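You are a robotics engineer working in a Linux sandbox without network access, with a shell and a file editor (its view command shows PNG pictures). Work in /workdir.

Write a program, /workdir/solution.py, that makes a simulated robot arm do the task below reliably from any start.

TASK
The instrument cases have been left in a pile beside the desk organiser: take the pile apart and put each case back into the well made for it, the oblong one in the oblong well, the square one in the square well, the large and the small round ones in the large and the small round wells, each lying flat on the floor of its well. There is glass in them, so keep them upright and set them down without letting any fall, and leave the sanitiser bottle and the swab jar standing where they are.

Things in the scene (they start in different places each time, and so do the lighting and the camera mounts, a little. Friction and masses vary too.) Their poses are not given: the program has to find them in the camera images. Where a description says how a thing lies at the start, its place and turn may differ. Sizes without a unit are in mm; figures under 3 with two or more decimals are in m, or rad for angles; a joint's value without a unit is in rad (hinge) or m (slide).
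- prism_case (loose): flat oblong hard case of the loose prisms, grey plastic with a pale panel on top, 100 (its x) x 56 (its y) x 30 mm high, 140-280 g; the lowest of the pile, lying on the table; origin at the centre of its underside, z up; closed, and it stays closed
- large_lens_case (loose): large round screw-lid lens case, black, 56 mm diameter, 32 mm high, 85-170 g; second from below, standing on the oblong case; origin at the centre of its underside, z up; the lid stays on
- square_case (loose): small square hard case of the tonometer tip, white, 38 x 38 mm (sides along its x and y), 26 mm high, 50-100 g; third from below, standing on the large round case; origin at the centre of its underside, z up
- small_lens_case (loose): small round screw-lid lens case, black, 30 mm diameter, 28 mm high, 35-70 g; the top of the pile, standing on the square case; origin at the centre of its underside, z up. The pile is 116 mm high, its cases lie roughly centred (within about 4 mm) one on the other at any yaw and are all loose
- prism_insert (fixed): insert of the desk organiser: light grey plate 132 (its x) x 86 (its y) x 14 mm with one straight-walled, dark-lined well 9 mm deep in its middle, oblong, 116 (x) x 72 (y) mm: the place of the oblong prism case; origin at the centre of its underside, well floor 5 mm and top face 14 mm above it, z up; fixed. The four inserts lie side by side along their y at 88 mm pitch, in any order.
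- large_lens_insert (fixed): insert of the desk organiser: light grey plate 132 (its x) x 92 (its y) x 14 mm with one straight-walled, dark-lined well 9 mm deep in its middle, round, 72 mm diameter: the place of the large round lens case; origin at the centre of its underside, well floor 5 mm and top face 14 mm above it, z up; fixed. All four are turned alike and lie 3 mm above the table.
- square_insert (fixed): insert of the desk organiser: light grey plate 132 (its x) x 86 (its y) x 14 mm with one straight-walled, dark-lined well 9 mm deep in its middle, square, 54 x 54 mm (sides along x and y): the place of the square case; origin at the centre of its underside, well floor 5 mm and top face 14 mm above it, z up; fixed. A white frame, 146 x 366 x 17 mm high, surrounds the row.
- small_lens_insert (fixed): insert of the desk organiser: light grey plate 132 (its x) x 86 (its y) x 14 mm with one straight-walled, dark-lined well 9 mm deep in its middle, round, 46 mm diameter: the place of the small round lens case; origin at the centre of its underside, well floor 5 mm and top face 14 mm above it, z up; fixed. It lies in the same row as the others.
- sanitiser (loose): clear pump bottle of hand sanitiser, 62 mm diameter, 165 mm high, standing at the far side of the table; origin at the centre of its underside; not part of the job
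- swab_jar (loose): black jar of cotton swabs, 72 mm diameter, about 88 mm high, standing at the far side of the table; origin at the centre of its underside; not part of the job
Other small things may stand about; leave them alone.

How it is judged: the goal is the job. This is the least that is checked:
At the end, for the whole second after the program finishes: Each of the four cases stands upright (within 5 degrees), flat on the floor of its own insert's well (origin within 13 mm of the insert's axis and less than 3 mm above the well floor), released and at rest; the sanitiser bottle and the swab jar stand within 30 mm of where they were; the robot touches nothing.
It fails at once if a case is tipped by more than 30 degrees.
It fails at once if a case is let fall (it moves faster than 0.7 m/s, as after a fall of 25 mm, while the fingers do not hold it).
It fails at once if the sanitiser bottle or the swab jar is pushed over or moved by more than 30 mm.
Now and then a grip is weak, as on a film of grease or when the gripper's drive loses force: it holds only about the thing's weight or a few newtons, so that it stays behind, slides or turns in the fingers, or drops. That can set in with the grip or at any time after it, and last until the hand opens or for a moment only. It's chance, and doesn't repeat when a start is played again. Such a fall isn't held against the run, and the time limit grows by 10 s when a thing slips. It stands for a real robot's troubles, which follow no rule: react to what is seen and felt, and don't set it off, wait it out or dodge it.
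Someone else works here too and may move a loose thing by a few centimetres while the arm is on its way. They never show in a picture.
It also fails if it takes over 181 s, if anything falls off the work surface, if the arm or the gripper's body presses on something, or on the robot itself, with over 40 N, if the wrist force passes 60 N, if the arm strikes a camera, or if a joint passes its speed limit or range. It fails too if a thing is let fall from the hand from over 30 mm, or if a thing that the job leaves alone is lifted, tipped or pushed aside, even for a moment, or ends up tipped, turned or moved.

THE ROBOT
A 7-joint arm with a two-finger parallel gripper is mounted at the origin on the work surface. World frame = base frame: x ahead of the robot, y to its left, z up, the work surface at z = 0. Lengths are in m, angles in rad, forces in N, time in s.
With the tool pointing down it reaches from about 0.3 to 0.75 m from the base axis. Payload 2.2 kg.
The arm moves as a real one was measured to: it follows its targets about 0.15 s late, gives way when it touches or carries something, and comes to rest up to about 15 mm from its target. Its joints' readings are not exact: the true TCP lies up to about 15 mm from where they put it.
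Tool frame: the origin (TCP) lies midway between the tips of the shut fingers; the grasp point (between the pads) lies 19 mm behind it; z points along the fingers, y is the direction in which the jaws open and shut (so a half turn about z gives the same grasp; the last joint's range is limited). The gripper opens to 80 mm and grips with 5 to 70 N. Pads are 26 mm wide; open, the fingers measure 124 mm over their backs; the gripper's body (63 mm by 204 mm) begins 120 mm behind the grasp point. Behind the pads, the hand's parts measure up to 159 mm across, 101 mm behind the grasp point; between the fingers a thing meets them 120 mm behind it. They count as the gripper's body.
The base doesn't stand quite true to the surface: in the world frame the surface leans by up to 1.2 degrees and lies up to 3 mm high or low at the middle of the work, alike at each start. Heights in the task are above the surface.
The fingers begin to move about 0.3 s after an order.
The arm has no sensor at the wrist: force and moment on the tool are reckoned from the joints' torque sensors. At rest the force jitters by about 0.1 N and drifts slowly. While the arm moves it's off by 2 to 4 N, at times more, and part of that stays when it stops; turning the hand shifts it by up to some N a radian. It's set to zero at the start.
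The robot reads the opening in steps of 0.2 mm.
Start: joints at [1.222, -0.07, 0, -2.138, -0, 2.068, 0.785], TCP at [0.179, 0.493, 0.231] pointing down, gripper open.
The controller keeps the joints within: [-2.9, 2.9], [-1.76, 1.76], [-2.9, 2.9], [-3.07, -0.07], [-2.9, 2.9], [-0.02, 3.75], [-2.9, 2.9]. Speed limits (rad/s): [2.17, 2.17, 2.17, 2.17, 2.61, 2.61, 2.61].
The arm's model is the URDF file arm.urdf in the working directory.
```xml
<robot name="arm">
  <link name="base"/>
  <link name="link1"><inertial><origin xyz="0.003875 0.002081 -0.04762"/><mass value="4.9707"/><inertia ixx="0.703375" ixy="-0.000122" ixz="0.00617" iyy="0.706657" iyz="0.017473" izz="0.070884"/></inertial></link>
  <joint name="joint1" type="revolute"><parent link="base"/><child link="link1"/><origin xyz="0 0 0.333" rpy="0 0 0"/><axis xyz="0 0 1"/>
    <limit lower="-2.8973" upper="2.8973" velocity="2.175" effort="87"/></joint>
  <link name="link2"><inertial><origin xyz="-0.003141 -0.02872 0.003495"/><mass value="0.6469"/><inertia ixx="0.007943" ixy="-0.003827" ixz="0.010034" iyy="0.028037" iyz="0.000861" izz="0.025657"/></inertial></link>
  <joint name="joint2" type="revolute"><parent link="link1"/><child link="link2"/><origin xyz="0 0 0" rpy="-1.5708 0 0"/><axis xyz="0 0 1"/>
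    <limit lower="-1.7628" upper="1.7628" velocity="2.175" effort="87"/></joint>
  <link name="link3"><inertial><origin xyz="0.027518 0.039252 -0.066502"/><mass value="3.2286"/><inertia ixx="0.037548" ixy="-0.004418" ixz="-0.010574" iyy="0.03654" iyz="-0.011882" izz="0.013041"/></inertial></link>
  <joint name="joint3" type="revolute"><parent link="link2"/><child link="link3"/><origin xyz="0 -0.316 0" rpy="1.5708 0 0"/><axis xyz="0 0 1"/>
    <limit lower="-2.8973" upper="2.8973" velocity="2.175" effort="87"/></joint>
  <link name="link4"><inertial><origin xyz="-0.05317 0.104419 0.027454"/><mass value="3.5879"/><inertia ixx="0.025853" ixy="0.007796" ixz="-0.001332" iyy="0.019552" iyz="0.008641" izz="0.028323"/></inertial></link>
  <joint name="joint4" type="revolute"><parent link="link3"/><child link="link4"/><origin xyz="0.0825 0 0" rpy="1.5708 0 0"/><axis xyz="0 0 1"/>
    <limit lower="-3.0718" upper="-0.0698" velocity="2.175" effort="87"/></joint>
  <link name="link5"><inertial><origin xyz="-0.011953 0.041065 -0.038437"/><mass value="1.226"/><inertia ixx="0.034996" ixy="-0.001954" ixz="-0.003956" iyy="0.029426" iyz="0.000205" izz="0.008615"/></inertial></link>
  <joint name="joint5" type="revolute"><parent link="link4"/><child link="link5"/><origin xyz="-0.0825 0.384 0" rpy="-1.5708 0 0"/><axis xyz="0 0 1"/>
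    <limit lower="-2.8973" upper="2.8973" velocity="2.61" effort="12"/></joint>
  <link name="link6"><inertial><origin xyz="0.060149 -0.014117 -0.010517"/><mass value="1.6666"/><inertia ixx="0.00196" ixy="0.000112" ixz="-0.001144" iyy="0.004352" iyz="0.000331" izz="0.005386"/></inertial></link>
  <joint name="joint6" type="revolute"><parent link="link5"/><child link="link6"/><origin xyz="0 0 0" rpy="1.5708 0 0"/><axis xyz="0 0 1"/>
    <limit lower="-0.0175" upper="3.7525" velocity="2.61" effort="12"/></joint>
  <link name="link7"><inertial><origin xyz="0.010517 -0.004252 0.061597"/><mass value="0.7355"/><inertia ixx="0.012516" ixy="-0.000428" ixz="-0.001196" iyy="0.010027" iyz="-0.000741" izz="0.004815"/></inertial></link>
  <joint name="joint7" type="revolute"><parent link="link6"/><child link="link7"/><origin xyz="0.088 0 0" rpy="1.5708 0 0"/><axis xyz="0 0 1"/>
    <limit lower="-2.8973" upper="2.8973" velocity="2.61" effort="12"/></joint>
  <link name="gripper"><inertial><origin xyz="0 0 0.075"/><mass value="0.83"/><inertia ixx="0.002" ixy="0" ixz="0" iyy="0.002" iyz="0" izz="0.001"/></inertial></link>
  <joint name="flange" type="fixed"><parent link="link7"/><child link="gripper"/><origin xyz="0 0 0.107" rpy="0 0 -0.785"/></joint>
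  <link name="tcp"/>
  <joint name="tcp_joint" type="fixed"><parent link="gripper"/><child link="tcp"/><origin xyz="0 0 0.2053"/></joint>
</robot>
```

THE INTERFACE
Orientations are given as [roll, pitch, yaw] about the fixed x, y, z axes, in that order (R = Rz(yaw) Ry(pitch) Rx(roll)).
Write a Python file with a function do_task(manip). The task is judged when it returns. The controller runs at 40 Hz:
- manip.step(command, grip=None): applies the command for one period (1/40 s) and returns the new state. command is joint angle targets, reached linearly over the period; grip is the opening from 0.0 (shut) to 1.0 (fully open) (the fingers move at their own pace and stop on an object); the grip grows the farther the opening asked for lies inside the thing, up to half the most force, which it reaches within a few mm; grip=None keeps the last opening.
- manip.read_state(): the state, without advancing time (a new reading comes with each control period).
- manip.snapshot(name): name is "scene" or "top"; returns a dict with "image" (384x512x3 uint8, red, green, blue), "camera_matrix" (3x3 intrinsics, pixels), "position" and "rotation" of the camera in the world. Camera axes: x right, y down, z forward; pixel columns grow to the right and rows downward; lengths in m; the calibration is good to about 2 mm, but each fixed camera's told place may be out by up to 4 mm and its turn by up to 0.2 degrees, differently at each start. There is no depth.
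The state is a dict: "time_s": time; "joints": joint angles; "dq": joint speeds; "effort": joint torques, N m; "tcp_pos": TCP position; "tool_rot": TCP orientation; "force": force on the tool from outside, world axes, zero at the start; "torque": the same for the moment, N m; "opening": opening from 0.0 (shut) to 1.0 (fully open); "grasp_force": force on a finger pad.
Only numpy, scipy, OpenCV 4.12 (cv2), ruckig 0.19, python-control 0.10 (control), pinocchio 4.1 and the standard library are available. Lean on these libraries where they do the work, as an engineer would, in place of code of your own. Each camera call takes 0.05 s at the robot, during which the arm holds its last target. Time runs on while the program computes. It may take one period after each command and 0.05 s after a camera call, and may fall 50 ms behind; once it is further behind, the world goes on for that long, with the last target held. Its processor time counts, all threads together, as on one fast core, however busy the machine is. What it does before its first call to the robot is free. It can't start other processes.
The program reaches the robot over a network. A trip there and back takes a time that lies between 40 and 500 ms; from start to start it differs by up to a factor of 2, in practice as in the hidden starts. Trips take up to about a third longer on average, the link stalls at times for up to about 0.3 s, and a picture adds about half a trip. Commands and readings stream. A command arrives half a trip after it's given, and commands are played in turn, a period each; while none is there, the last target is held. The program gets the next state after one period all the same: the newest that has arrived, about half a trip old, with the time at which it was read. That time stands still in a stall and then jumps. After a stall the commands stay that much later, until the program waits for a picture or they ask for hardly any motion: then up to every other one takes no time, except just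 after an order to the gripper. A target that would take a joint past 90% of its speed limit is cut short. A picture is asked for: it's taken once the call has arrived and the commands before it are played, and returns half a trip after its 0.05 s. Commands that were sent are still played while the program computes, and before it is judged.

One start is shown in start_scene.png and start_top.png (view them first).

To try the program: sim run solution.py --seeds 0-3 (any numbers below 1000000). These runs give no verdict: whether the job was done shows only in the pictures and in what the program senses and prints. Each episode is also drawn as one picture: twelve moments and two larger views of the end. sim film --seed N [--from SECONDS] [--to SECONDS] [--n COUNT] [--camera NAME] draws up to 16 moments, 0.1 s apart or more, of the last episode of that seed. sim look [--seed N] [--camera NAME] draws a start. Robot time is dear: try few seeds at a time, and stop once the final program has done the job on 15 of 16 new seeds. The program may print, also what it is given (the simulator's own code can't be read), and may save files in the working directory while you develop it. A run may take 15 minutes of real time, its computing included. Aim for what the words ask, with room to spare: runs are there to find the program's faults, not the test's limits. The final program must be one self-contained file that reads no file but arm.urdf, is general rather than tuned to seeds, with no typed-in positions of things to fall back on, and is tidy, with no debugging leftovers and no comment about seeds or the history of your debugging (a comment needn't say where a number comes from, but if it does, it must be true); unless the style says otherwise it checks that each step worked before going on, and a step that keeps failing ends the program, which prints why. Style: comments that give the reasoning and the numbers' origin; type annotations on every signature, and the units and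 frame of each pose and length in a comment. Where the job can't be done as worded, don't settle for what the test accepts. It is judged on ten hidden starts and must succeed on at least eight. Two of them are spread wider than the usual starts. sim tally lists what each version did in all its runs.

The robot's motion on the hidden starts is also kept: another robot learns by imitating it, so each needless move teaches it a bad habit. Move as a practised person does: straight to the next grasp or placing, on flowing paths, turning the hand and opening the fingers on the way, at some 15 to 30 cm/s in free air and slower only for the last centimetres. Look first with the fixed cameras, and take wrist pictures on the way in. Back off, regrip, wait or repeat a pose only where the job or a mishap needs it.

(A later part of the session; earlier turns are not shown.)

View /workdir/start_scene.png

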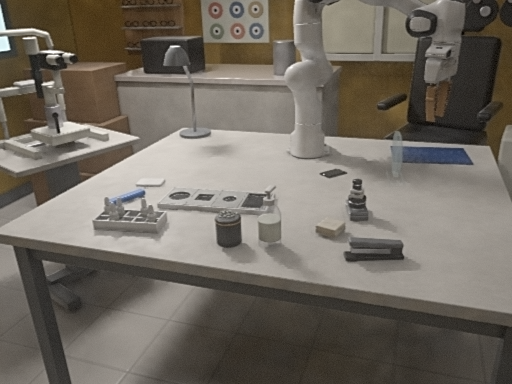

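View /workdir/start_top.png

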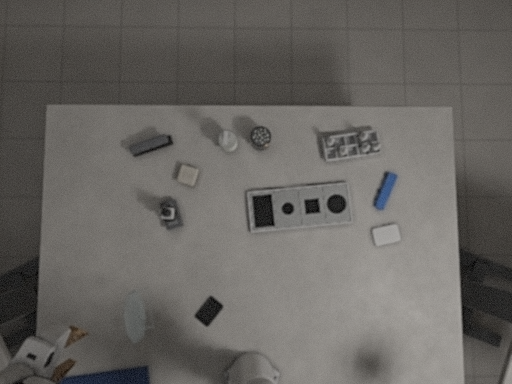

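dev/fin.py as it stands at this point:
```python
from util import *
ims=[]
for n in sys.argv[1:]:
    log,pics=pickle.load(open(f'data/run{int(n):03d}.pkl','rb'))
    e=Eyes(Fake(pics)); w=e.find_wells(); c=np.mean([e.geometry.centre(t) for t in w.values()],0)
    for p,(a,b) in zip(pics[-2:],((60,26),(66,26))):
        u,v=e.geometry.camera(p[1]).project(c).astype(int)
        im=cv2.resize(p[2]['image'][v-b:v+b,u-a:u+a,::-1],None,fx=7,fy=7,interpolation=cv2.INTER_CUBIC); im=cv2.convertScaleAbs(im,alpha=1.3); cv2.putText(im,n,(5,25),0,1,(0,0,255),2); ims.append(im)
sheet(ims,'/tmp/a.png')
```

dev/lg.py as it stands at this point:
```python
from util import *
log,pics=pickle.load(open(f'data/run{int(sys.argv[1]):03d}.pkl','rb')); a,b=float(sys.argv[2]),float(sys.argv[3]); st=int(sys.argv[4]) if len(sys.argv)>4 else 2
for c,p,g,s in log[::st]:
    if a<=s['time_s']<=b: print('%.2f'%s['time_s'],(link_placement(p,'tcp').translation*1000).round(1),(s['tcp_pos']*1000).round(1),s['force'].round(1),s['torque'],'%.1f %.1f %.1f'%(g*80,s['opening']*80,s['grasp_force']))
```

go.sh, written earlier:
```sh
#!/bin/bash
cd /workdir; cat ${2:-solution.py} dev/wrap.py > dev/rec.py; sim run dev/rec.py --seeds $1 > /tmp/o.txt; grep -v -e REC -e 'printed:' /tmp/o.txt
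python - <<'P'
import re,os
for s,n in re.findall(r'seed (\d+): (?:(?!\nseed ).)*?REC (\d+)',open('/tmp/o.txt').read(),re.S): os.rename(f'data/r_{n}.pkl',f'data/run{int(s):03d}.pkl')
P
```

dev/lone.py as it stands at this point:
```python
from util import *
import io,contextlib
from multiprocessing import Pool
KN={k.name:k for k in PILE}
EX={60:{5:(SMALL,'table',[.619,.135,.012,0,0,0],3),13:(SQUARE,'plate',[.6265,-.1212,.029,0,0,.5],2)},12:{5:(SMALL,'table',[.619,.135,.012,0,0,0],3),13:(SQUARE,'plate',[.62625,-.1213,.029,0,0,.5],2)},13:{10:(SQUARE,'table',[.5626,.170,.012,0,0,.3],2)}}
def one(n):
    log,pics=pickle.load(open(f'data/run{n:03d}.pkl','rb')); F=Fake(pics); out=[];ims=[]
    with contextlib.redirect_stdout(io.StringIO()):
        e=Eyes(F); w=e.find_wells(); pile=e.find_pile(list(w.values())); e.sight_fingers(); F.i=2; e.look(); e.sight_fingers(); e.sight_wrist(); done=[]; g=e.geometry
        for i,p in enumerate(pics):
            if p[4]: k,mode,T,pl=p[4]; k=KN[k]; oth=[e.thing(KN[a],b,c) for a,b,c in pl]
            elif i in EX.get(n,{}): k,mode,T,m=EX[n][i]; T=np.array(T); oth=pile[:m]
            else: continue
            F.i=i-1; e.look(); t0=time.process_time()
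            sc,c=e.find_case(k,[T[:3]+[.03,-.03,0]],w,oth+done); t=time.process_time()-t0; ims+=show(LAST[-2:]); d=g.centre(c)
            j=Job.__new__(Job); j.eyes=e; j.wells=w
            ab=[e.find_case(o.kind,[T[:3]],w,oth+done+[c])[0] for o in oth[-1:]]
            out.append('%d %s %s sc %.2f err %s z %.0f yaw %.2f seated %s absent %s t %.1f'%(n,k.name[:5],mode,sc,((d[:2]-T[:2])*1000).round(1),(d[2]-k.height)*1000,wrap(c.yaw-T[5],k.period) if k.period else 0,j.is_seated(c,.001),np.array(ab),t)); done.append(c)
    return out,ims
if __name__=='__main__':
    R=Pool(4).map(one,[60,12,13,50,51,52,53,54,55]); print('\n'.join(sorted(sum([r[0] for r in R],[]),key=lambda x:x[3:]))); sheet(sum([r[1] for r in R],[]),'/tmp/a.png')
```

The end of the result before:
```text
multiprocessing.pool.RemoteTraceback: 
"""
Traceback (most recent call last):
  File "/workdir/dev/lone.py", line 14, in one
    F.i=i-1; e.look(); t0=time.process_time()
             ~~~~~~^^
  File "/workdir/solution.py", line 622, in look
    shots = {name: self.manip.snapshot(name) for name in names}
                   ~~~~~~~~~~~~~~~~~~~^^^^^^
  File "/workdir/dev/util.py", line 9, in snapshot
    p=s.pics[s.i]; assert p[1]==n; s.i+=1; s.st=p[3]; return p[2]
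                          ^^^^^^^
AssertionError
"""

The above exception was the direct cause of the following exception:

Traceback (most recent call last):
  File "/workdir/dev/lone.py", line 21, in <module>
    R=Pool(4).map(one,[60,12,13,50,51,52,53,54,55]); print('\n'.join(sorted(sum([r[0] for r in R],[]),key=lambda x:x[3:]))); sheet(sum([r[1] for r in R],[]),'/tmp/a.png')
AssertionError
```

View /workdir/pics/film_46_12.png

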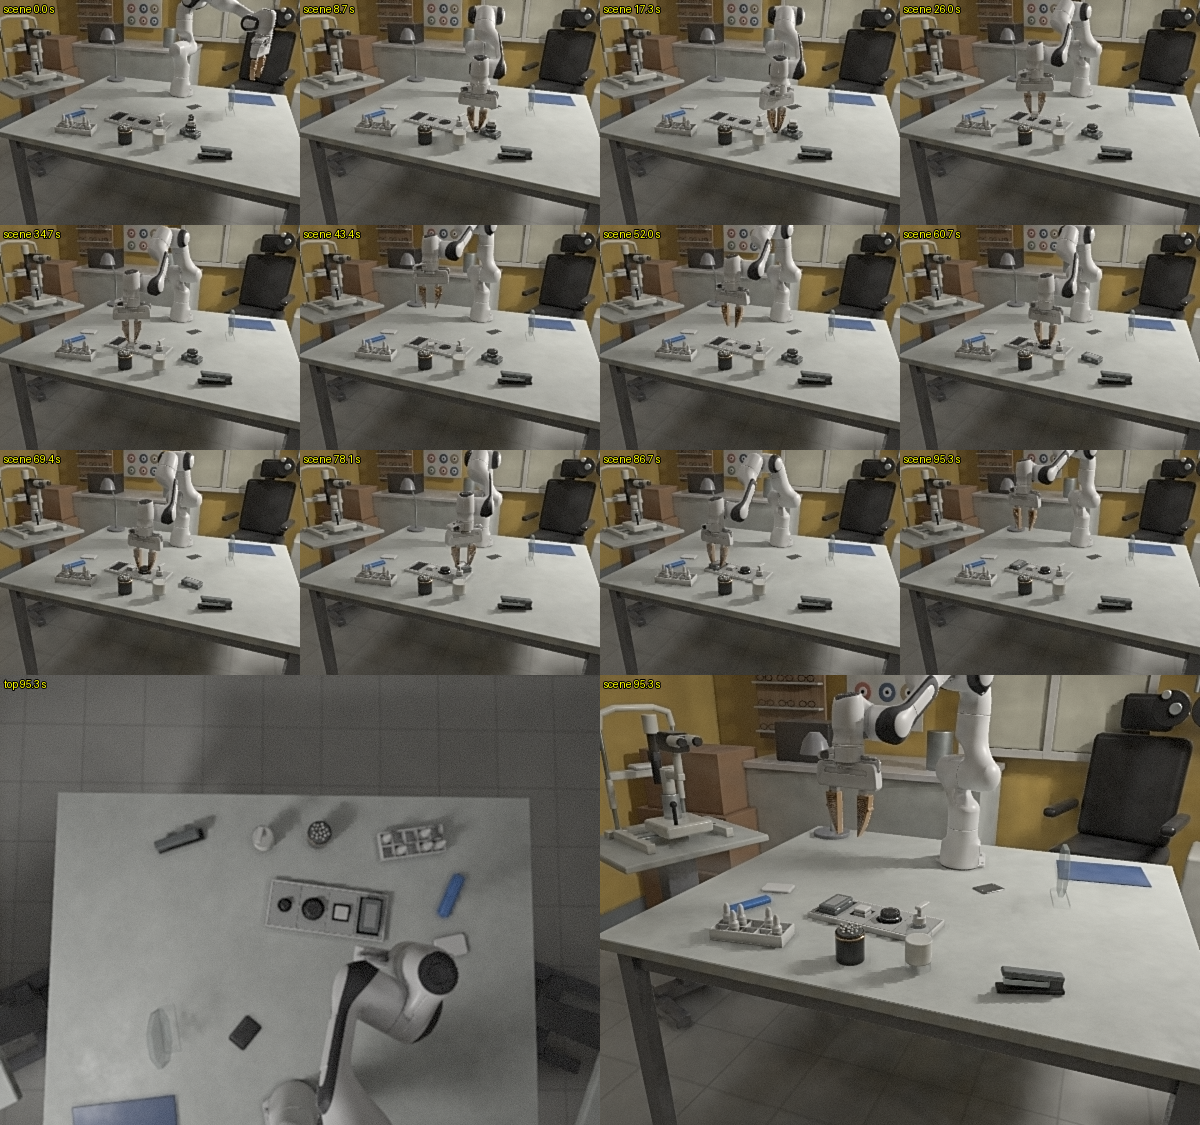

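```bash
cd /workdir && python - <<'P'
import pickle
l,p=pickle.load(open('data/run060.pkl','rb')); print([(i,x[1][0],round(x[3]['time_s'],1)) for i,x in enumerate(p)])
P
```

```text
[(0, 't', 0.3), (1, 's', 0.6), (2, 't', 4.7), (3, 's', 5.0), (4, 't', 11.7), (5, 's', 12.1), (6, 's', 14.7), (7, 't', 20.2), (8, 's', 20.6), (9, 's', 22.7), (10, 't', 29.9), (11, 's', 30.3), (12, 's', 32.6), (13, 't', 36.8), (14, 's', 37.2), (15, 's', 39.4), (16, 't', 43.5), (17, 's', 43.9), (18, 's', 46.1), (19, 't', 50.5), (20, 's', 50.9), (21, 't', 52.7), (22, 's', 53.1), (23, 's', 55.9), (24, 't', 61.0), (25, 's', 61.4), (26, 't', 63.2), (27, 's', 63.6), (28, 's', 65.8), (29, 't', 69.7), (30, 's', 70.2), (31, 't', 72.2), (32, 's', 72.5), (33, 's', 75.1), (34, 't', 82.3), (35, 's', 82.7), (36, 's', 84.9), (37, 't', 90.2), (38, 's', 90.6), (39, 't', 91.7), (40, 's', 92.1), (41, 't', 93.4), (42, 's', 93.8)]
```

```bash
cd /workdir && sed -i "s/13:(SQUARE,'plate',\[.6265,/11:(SQUARE,'plate',[.6265,/" dev/lone.py; OMP_NUM_THREADS=1 python dev/lone.py
```

```text
51 large rim sc 0.26 err [  8.2 -10.4] z 8 yaw 0.00 seated True absent [0.28] t 0.3
52 large rim sc 0.64 err [-0.5  2.8] z 12 yaw 0.00 seated False absent [0.34] t 0.3
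50 large rim sc 0.92 err [-2.5  2.8] z 12 yaw 0.00 seated False absent [0.28] t 0.3
55 large rim sc 0.97 err [-0.3 -2.5] z 12 yaw 0.00 seated False absent [0.23] t 0.3
54 large table sc 0.98 err [ 0.2 -2.5] z 0 yaw 0.00 seated False absent [0.36] t 0.3
53 large table sc 1.03 err [2.2 0.3] z 0 yaw 0.00 seated False absent [0.36] t 0.3
51 oblon rim sc 0.91 err [-19.4   1.6] z 8 yaw -0.04 seated False absent [] t 0.4
52 oblon rim sc 1.11 err [ 0.9 -0.4] z 12 yaw 0.02 seated False absent [] t 0.4
55 oblon rim sc 1.13 err [-4.5  3. ] z 12 yaw -0.02 seated False absent [] t 0.4
54 oblon table sc 0.57 err [ 1.8 -1.9] z 0 yaw -0.01 seated False absent [] t 0.5
50 oblon table sc 0.65 err [-1.8 -1.1] z 0 yaw -0.01 seated False absent [] t 0.4
53 oblon table sc 0.65 err [2.2 0.4] z 0 yaw 0.01 seated False absent [] t 0.4
51 small plate sc 0.88 err [-1.3  0.8] z 17 yaw 0.00 seated False absent [0.58] t 0.3
52 small rim sc 0.95 err [-0.5 -9.2] z 8 yaw 0.00 seated True absent [0.18] t 0.3
50 small rim sc 0.97 err [-3.8 -7.2] z 8 yaw 0.00 seated True absent [0.44] t 0.3
54 small rim sc 1.01 err [4.  1.9] z 8 yaw 0.00 seated False absent [0.24] t 0.3
53 small table sc 0.55 err [-0.1 -1.6] z 0 yaw 0.00 seated False absent [0.61] t 0.3
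12 small table sc 0.95 err [ 0.1 -3.2] z 0 yaw 0.00 seated False absent [0.54] t 0.6
60 small table sc 0.95 err [ 0.4 -1.4] z 0 yaw 0.00 seated False absent [0.47] t 0.4
55 small table sc 0.97 err [ 0.6 -0.5] z 0 yaw 0.00 seated False absent [0.28] t 0.3
60 squar plate sc 0.96 err [0.  0.9] z 17 yaw -0.05 seated False absent [0.24] t 0.3
12 squar plate sc 0.98 err [-0.6  1. ] z 17 yaw 0.00 seated False absent [0.26] t 0.3
52 squar plate sc 1.13 err [-0.8 -1.3] z 17 yaw 0.01 seated False absent [0.42] t 0.3
50 squar table sc 0.83 err [-0.2 -1.4] z 0 yaw 0.02 seated False absent [0.37] t 0.3
55 squar table sc 0.85 err [-0.3  3.3] z 0 yaw -0.10 seated False absent [0.5] t 0.3
54 squar table sc 0.91 err [ 0.3 -1.3] z 0 yaw -0.05 seated False absent [0.48] t 0.3
51 squar table sc 1.00 err [ 0.2 -0.8] z 0 yaw 0.03 seated False absent [0.46] t 0.3
13 squar table sc 1.01 err [-0.9 -1.1] z 0 yaw -0.02 seated False absent [0.67] t 0.4
53 squar table sc 1.07 err [1.6 0.5] z 0 yaw -0.06 seated False absent [0.51] t 0.3
```

```bash
cd /workdir && cat > dev/mover.py <<'P'

_tr=Job.transfer; _moved=set()
def _t(self,case):
    k=case.kind.name
    if k in MOVE and k not in _moved and self.pile:
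        _moved.add(k); back=self.pose(); b=self.pile[0]; y=wrap(b.yaw,np.pi); g=self.grasp_pose(b,y); hi=g+raised(self.pile[-1].top+.01)
        self.move(arc(back,hi,max(.05,back[2]-.01),self.hills(.015)),None,(12,.08))
        if not self.hand_seen: self.eyes.look(); self.eyes.sight_fingers(); self.eyes.sight_wrist(); g=self.grasp_pose(b,y)
        self.move(self.shift(g,.1)); self.arm.opening=.044; self.arm.hold(lambda:False,1.2); self.arm.load=sum(c.kind.mass for c in self.pile)
        d=np.r_[MOVE[k][:2],0,0,0,MOVE[k][2]]
        self.move(self.shift(g+raised(.006),SLOW)); self.move(g+raised(.006)+np.outer(stroke(.04,.04),d)); self.move(self.shift(g+d-raised(.002),SLOW)); self.arm.load=0
        self.arm.opening=.08; self.arm.hold(lambda:False,1.2); self.move(self.shift(hi+d,.1)); self.move(arc(self.pose(),back+raised(.03),.06,self.hills(.015))); print('MOVED',(g+d)*1000)
    return _tr(self,case)
Job.transfer=_t
_play=Arm.play; _weak=[0]
def _p(self,path,watch=None,opening=None):
    if watch and watch is not knock_watch and abs(self.load-WEAKMASS)<1e-6 and not _weak[0]:
        _weak[0]=1; n=[0]
        def w(s):
            n[0]+=1
            return watch(dict(s,grasp_force=3.) if n[0]>9 else s)
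        return _play(self,path,w,opening)
    return _play(self,path,watch,opening)
Arm.play=_p
P
(cat solution.py dev/verbose.py; echo "MOVE={'small round case':(-.035,.0,0.),'large round case':(.015,.025,.2),'oblong case':(-.03,0,0)};WEAKMASS=.075"; cat dev/mover.py) > dev/inj.py; dev/go.sh 61 dev/inj.py; python dev/fin.py 61
```

```text
seed 61: ran (89.57 s, 5.04 s of it while the program computed)
  peaks (forces smoothed over 0.04 s; joint_speed as a share of its limit): {'wrist_N': 13.77, 'joint_speed': 0.54}
    MOVED [464.57 299.45  11.     0.     0.   803.11]
    The small round case: it seems to have been moved; looking again.
       found small round case 1.0 [464.56 300.26 116.  ]
      down small round case 0.4 26.5 35 24.2
    The square case: the grip went slack; looking again.
       found square case 0.79 [462.09 292.9   88.  ]
      down square case 0.3 35.5 35 39.5
    MOVED [481.2  321.51  11.     0.     0.   973.35]
    The large round case: it seems to have been moved; looking again.
       found large round case 1.11 [483.3  318.85  62.  ]
      down large round case 1.0 52.7 35 60.6
    MOVED [453.41 320.72  11.     0.     0.   960.99]
    The oblong case: it seems to have been moved; looking again.
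       found oblong case 0.94 [455.09 319.73  30.  ]
      down oblong case 0.6 53.5 35 84.1
       found oblong case 1.31 [ 480.99 -100.83   38.  ]
       found large round case 0.99 [ 489.79 -188.36   40.  ]
       found square case 1.0 [468.36  73.24  34.  ]
       found small round case 1.08 [475.33 -15.39  36.  ]
    All four cases are in their wells.
seed 61 drawn, picture: /workdir/pics/film_47_61.png
1 run
```

View /workdir/pics/film_47_61.png

```bash
cd /workdir && (cat solution.py dev/verbose.py; echo "PLAN={'small round case':('pile',[.006,.004],0),'large round case':('pile',[.012,.008],0),'square case':('table',.085,.3),'oblong case':('table',.06,.5)}"; cat dev/inject.py) > dev/inj.py; dev/go.sh 62 dev/inj.py; python dev/fin.py 61 62
```

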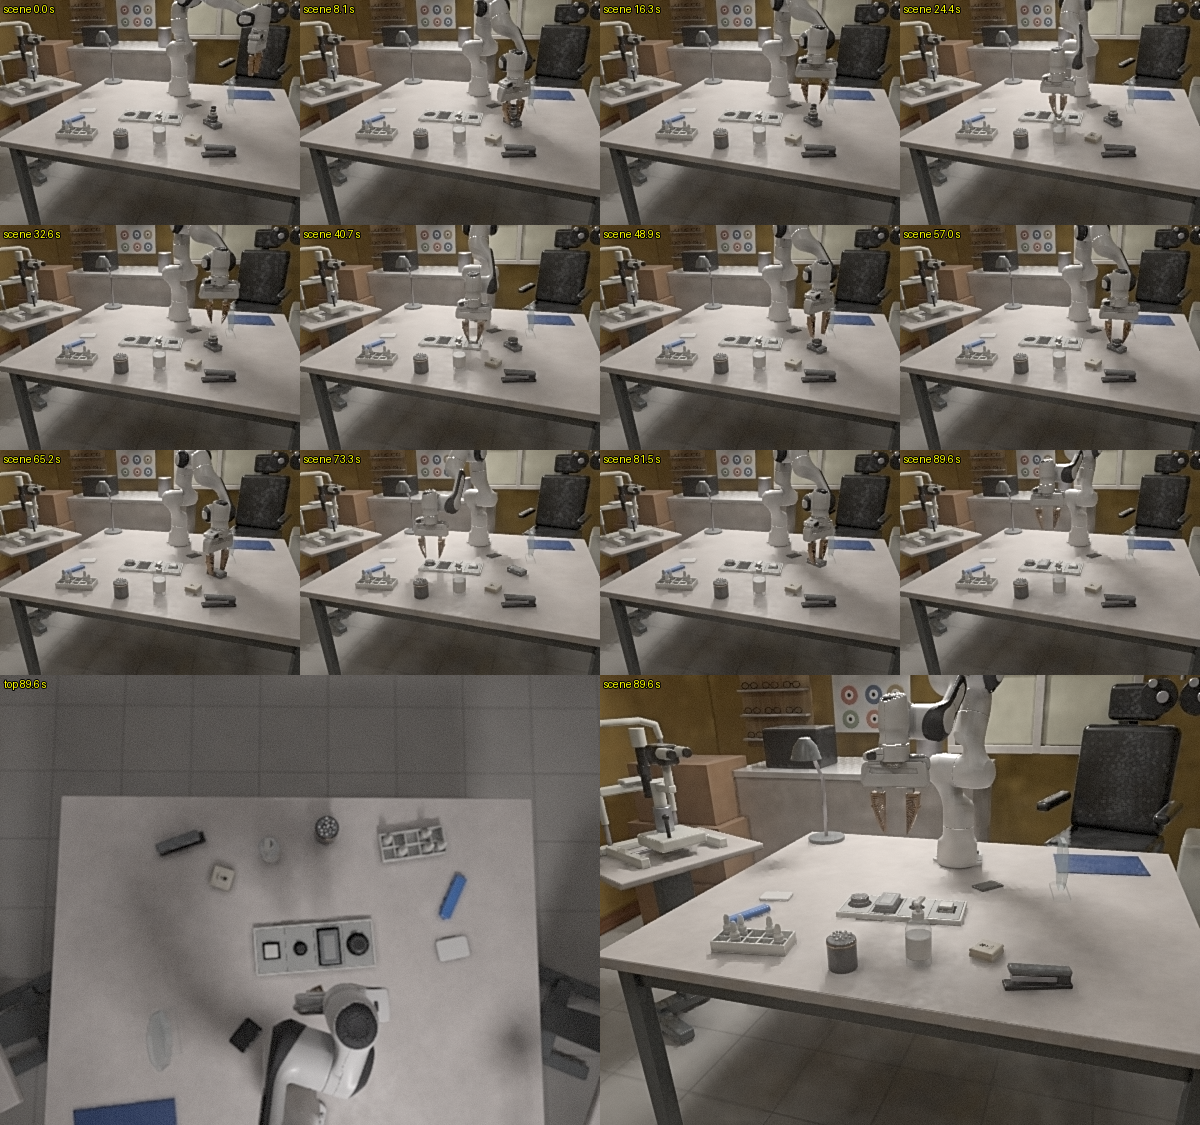

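```text
seed 62: ran (39.09 s, 3.65 s of it while the program computed)
  peaks (forces smoothed over 0.04 s; joint_speed as a share of its limit): {'wrist_N': 4.64, 'joint_speed': 0.55}
    INJECTED small round case [579.03 129.71 100.     0.     0.   -86.43]
    The small round case: it slipped out of the fingers; looking again.
       found small round case 0.94 [580.25 136.9   58.  ]
    The small round case: the grasp did not take; looking again.
       found small round case 0.64 [648.96 -32.22  36.  ]
    The small round case: the grasp did not take; looking again.
       found small round case 0.62 [648.81 -32.71  36.  ]
    The small round case: the grasp did not take; looking again.
       found small round case 0.61 [648.86 -32.2   36.  ]
    The small round case: the grasp did not take; looking again.
       found small round case 0.65 [649.   -32.56  36.  ]
    Stopped: the small round case is still not in its well after 5 tries.
seed 62 drawn, picture: /workdir/pics/film_48_62.png
1 run
```

```bash
cd /workdir && cat dev/v5.py; python - <<'P'
import pickle
l,p=pickle.load(open('data/run062.pkl','rb')); print([(i,x[1][0],round(x[3]['time_s'],1)) for i,x in enumerate(p)])
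P
python dev/v5.py 62,.575,.127,0,22
```

View /tmp/a.png

```text
from util import *
ims=[]
for a in sys.argv[1:]:
    n,x,y,lo,hi=a.split(','); log,pics=pickle.load(open(f'data/run{int(n):03d}.pkl','rb')); e=Eyes(Fake(pics)); e.find_wells()
    for i,p in enumerate(pics):
        if not float(lo)<=p[3]['time_s']<=float(hi): continue
        u,v=e.geometry.camera(p[1]).project(np.array([float(x),float(y),.03])).astype(int)
        im=cv2.convertScaleAbs(cv2.resize(p[2]['image'][v-25:v+25,u-30:u+30,::-1],None,fx=5,fy=5,interpolation=cv2.INTER_CUBIC),alpha=1.2); cv2.putText(im,'%s %d %.1f'%(n,i,p[3]['time_s']),(5,20),0,.6,(0,0,255),2); ims.append(im)
sheet(ims,'/tmp/a.png')
[(0, 't', 0.3), (1, 's', 0.6), (2, 't', 3.9), (3, 's', 4.2), (4, 't', 9.7), (5, 's', 10.0), (6, 's', 12.5), (7, 't', 15.7), (8, 's', 16.1), (9, 's', 18.9), (10, 't', 23.0), (11, 's', 23.2), (12, 's', 25.6), (13, 't', 29.8), (14, 's', 30.0), (15, 's', 32.4), (16, 't', 36.6), (17, 's', 36.8), (18, 't', 37.5), (19, 's', 37.7)]
```

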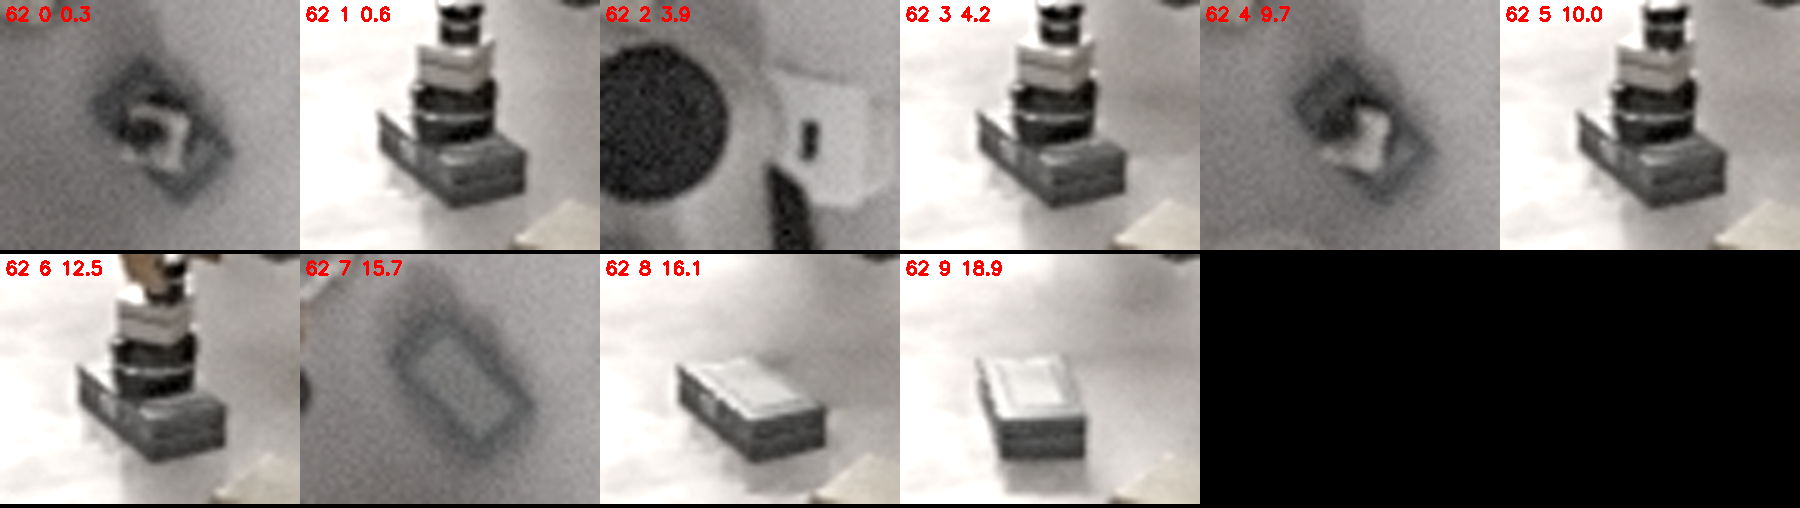

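```bash
cd /workdir && sim film --seed 62 --from 15.5 --to 19.5 --n 12; python dev/lg.py 62 12 20 8
```

```text
picture: /workdir/pics/part_1_62.png
12.06 [586.8 131.  117. ] [585.9 128.9 154.8] [3.3 2.3 0.4] [ 0.1  -0.16 -0.06] 60.0 60.1 0.0
12.62 [586.9 131.1 113.1] [587.8 130.8 113. ] [ 1.9 -1.7  0.6] [-0.17 -0.03  0.08] 60.0 60.1 0.0
12.82 [587.  131.3 105.2] [587.7 130.8 113. ] [ 1.6 -1.6  1.2] [-0.17 -0.01  0.07] 60.0 60.1 0.0
13.01 [587.2 131.9  89.2] [587.2 130.8 106.2] [-0.5 -1.4  1.7] [-0.17  0.16  0.07] 60.0 60.1 0.0
13.21 [587.4 132.5  73.2] [587.5 131.3  91.3] [ 1.2 -0.7  1.4] [-0.11  0.06  0.03] 60.0 60.1 0.0
13.41 [587.5 133.1  57.2] [587.6 131.9  75.2] [2.7 0.3 0.4] [-0.04 -0.07 -0.  ] 60.0 60.1 0.0
13.61 [587.7 133.5  46.2] [587.8 132.4  59.1] [ 1.8 -0.2  2.2] [-0.09  0.06  0.02] 18.0 60.1 0.0
13.82 [587.7 133.5  45.9] [588.2 132.9  46.8] [0.9 0.3 2.5] [-0.06  0.15 -0.  ] 18.0 60.1 0.0
14.02 [587.7 133.5  45.9] [588.1 133.   46.1] [-0.8 -0.2  3.3] [0.01 0.47 0.02] 18.0 55.2 0.5
14.21 [587.6 133.4  48.7] [588.2 133.1  46.1] [ 0.5 -0.8  3.1] [-0.13  0.18  0.03] 41.0 51.7 34.9
14.41 [587.3 132.4  76. ] [588.3 133.2  46.5] [ 1.5 -0.8 -0. ] [-0.08  0.08  0.04] 41.0 51.7 34.9
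14.62 [586.8 133.3 128.7] [587.6 132.8  69.2] [ 0.1  1.  -4.7] [ 0.03  0.05 -0.03] 41.0 51.7 34.9
14.82 [586.3 158.6 182.7] [587.6 132.7 122.9] [ 2.3 -3.4 -2. ] [-0.37 -0.06  0.12] 41.0 51.7 34.9
15.00 [586.3 201.5 213. ] [585.9 151.5 174.2] [ 2.4 -0.8 -0.8] [-0.21 -0.05 -0.01] 41.0 51.7 34.9
15.16 [586.4 226.3 217.2] [584.5 185.7 204.5] [ 2.2  2.2 -0.6] [ 0.13 -0.05 -0.09] 41.0 51.7 34.9
17.07 [586.5 228.2 217.3] [586.4 228.  213.7] [ 2.2  0.4 -2.2] [ 0.04 -0.06 -0.05] 60.0 51.7 34.9
17.27 [589.4 216.2 217. ] [586.5 228.  213.7] [ 2.3  0.5 -2.3] [ 0.05 -0.08 -0.06] 60.0 51.7 34.9
17.48 [599.6 174.6 216.3] [589.3 216.7 213.3] [ 1.   3.8 -3.1] [ 0.39  0.02 -0.09] 60.0 52.5 14.4
17.68 [613.  119.9 212.4] [600.1 174.8 216.1] [2.2 2.7 1.3] [ 0.21  0.   -0.11] 60.0 59.9 0.0
17.88 [626.7  66.  184.2] [611.8 119.9 213.5] [0.8 2.4 3.7] [ 0.23  0.13 -0.1 ] 60.0 60.1 0.0
18.07 [640.8  13.  130.6] [625.3  66.2 184.9] [2.  1.3 4.1] [ 0.2   0.03 -0.1 ] 60.0 60.1 0.0
18.27 [651.7 -27.2  80. ] [639.2  15.6 132.8] [1.5 2.3 1.4] [ 0.2  0.  -0.1] 60.0 60.1 0.0
18.47 [655.  -38.8  59.3] [649.8 -24.5  84.2] [2.2 0.2 1.4] [ 0.07 -0.01 -0.12] 60.0 60.1 0.0
19.00 [655.1 -39.   58. ] [655.7 -39.6  58.1] [ 2.4 -0.   0.8] [ 0.08 -0.06 -0.1 ] 60.0 60.1 0.0
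19.21 [655.4 -38.7  46.5] [655.6 -39.6  57.8] [2.2 0.5 2.3] [ 0.15 -0.04 -0.09] 60.0 60.1 0.0
19.41 [655.6 -38.2  30.5] [655.1 -39.6  47.3] [2.8 0.3 2.7] [ 0.16 -0.06 -0.1 ] 60.0 60.1 0.0
19.59 [655.7 -37.9  21.8] [654.8 -39.4  32.3] [ 3.  -1.4  0.7] [-0.03 -0.09 -0.1 ] 18.0 60.1 0.0
19.79 [655.7 -37.9  21.7] [655.3 -38.1  22.1] [4.5 2.6 1.1] [ 0.27 -0.17 -0.22] 18.0 60.1 0.0
20.00 [655.7 -37.9  21.7] [655.4 -38.   21.8] [3.1 3.1 1.5] [ 0.3  -0.09 -0.17] 18.0 53.1 0.0
```

View /workdir/pics/part_1_62.png

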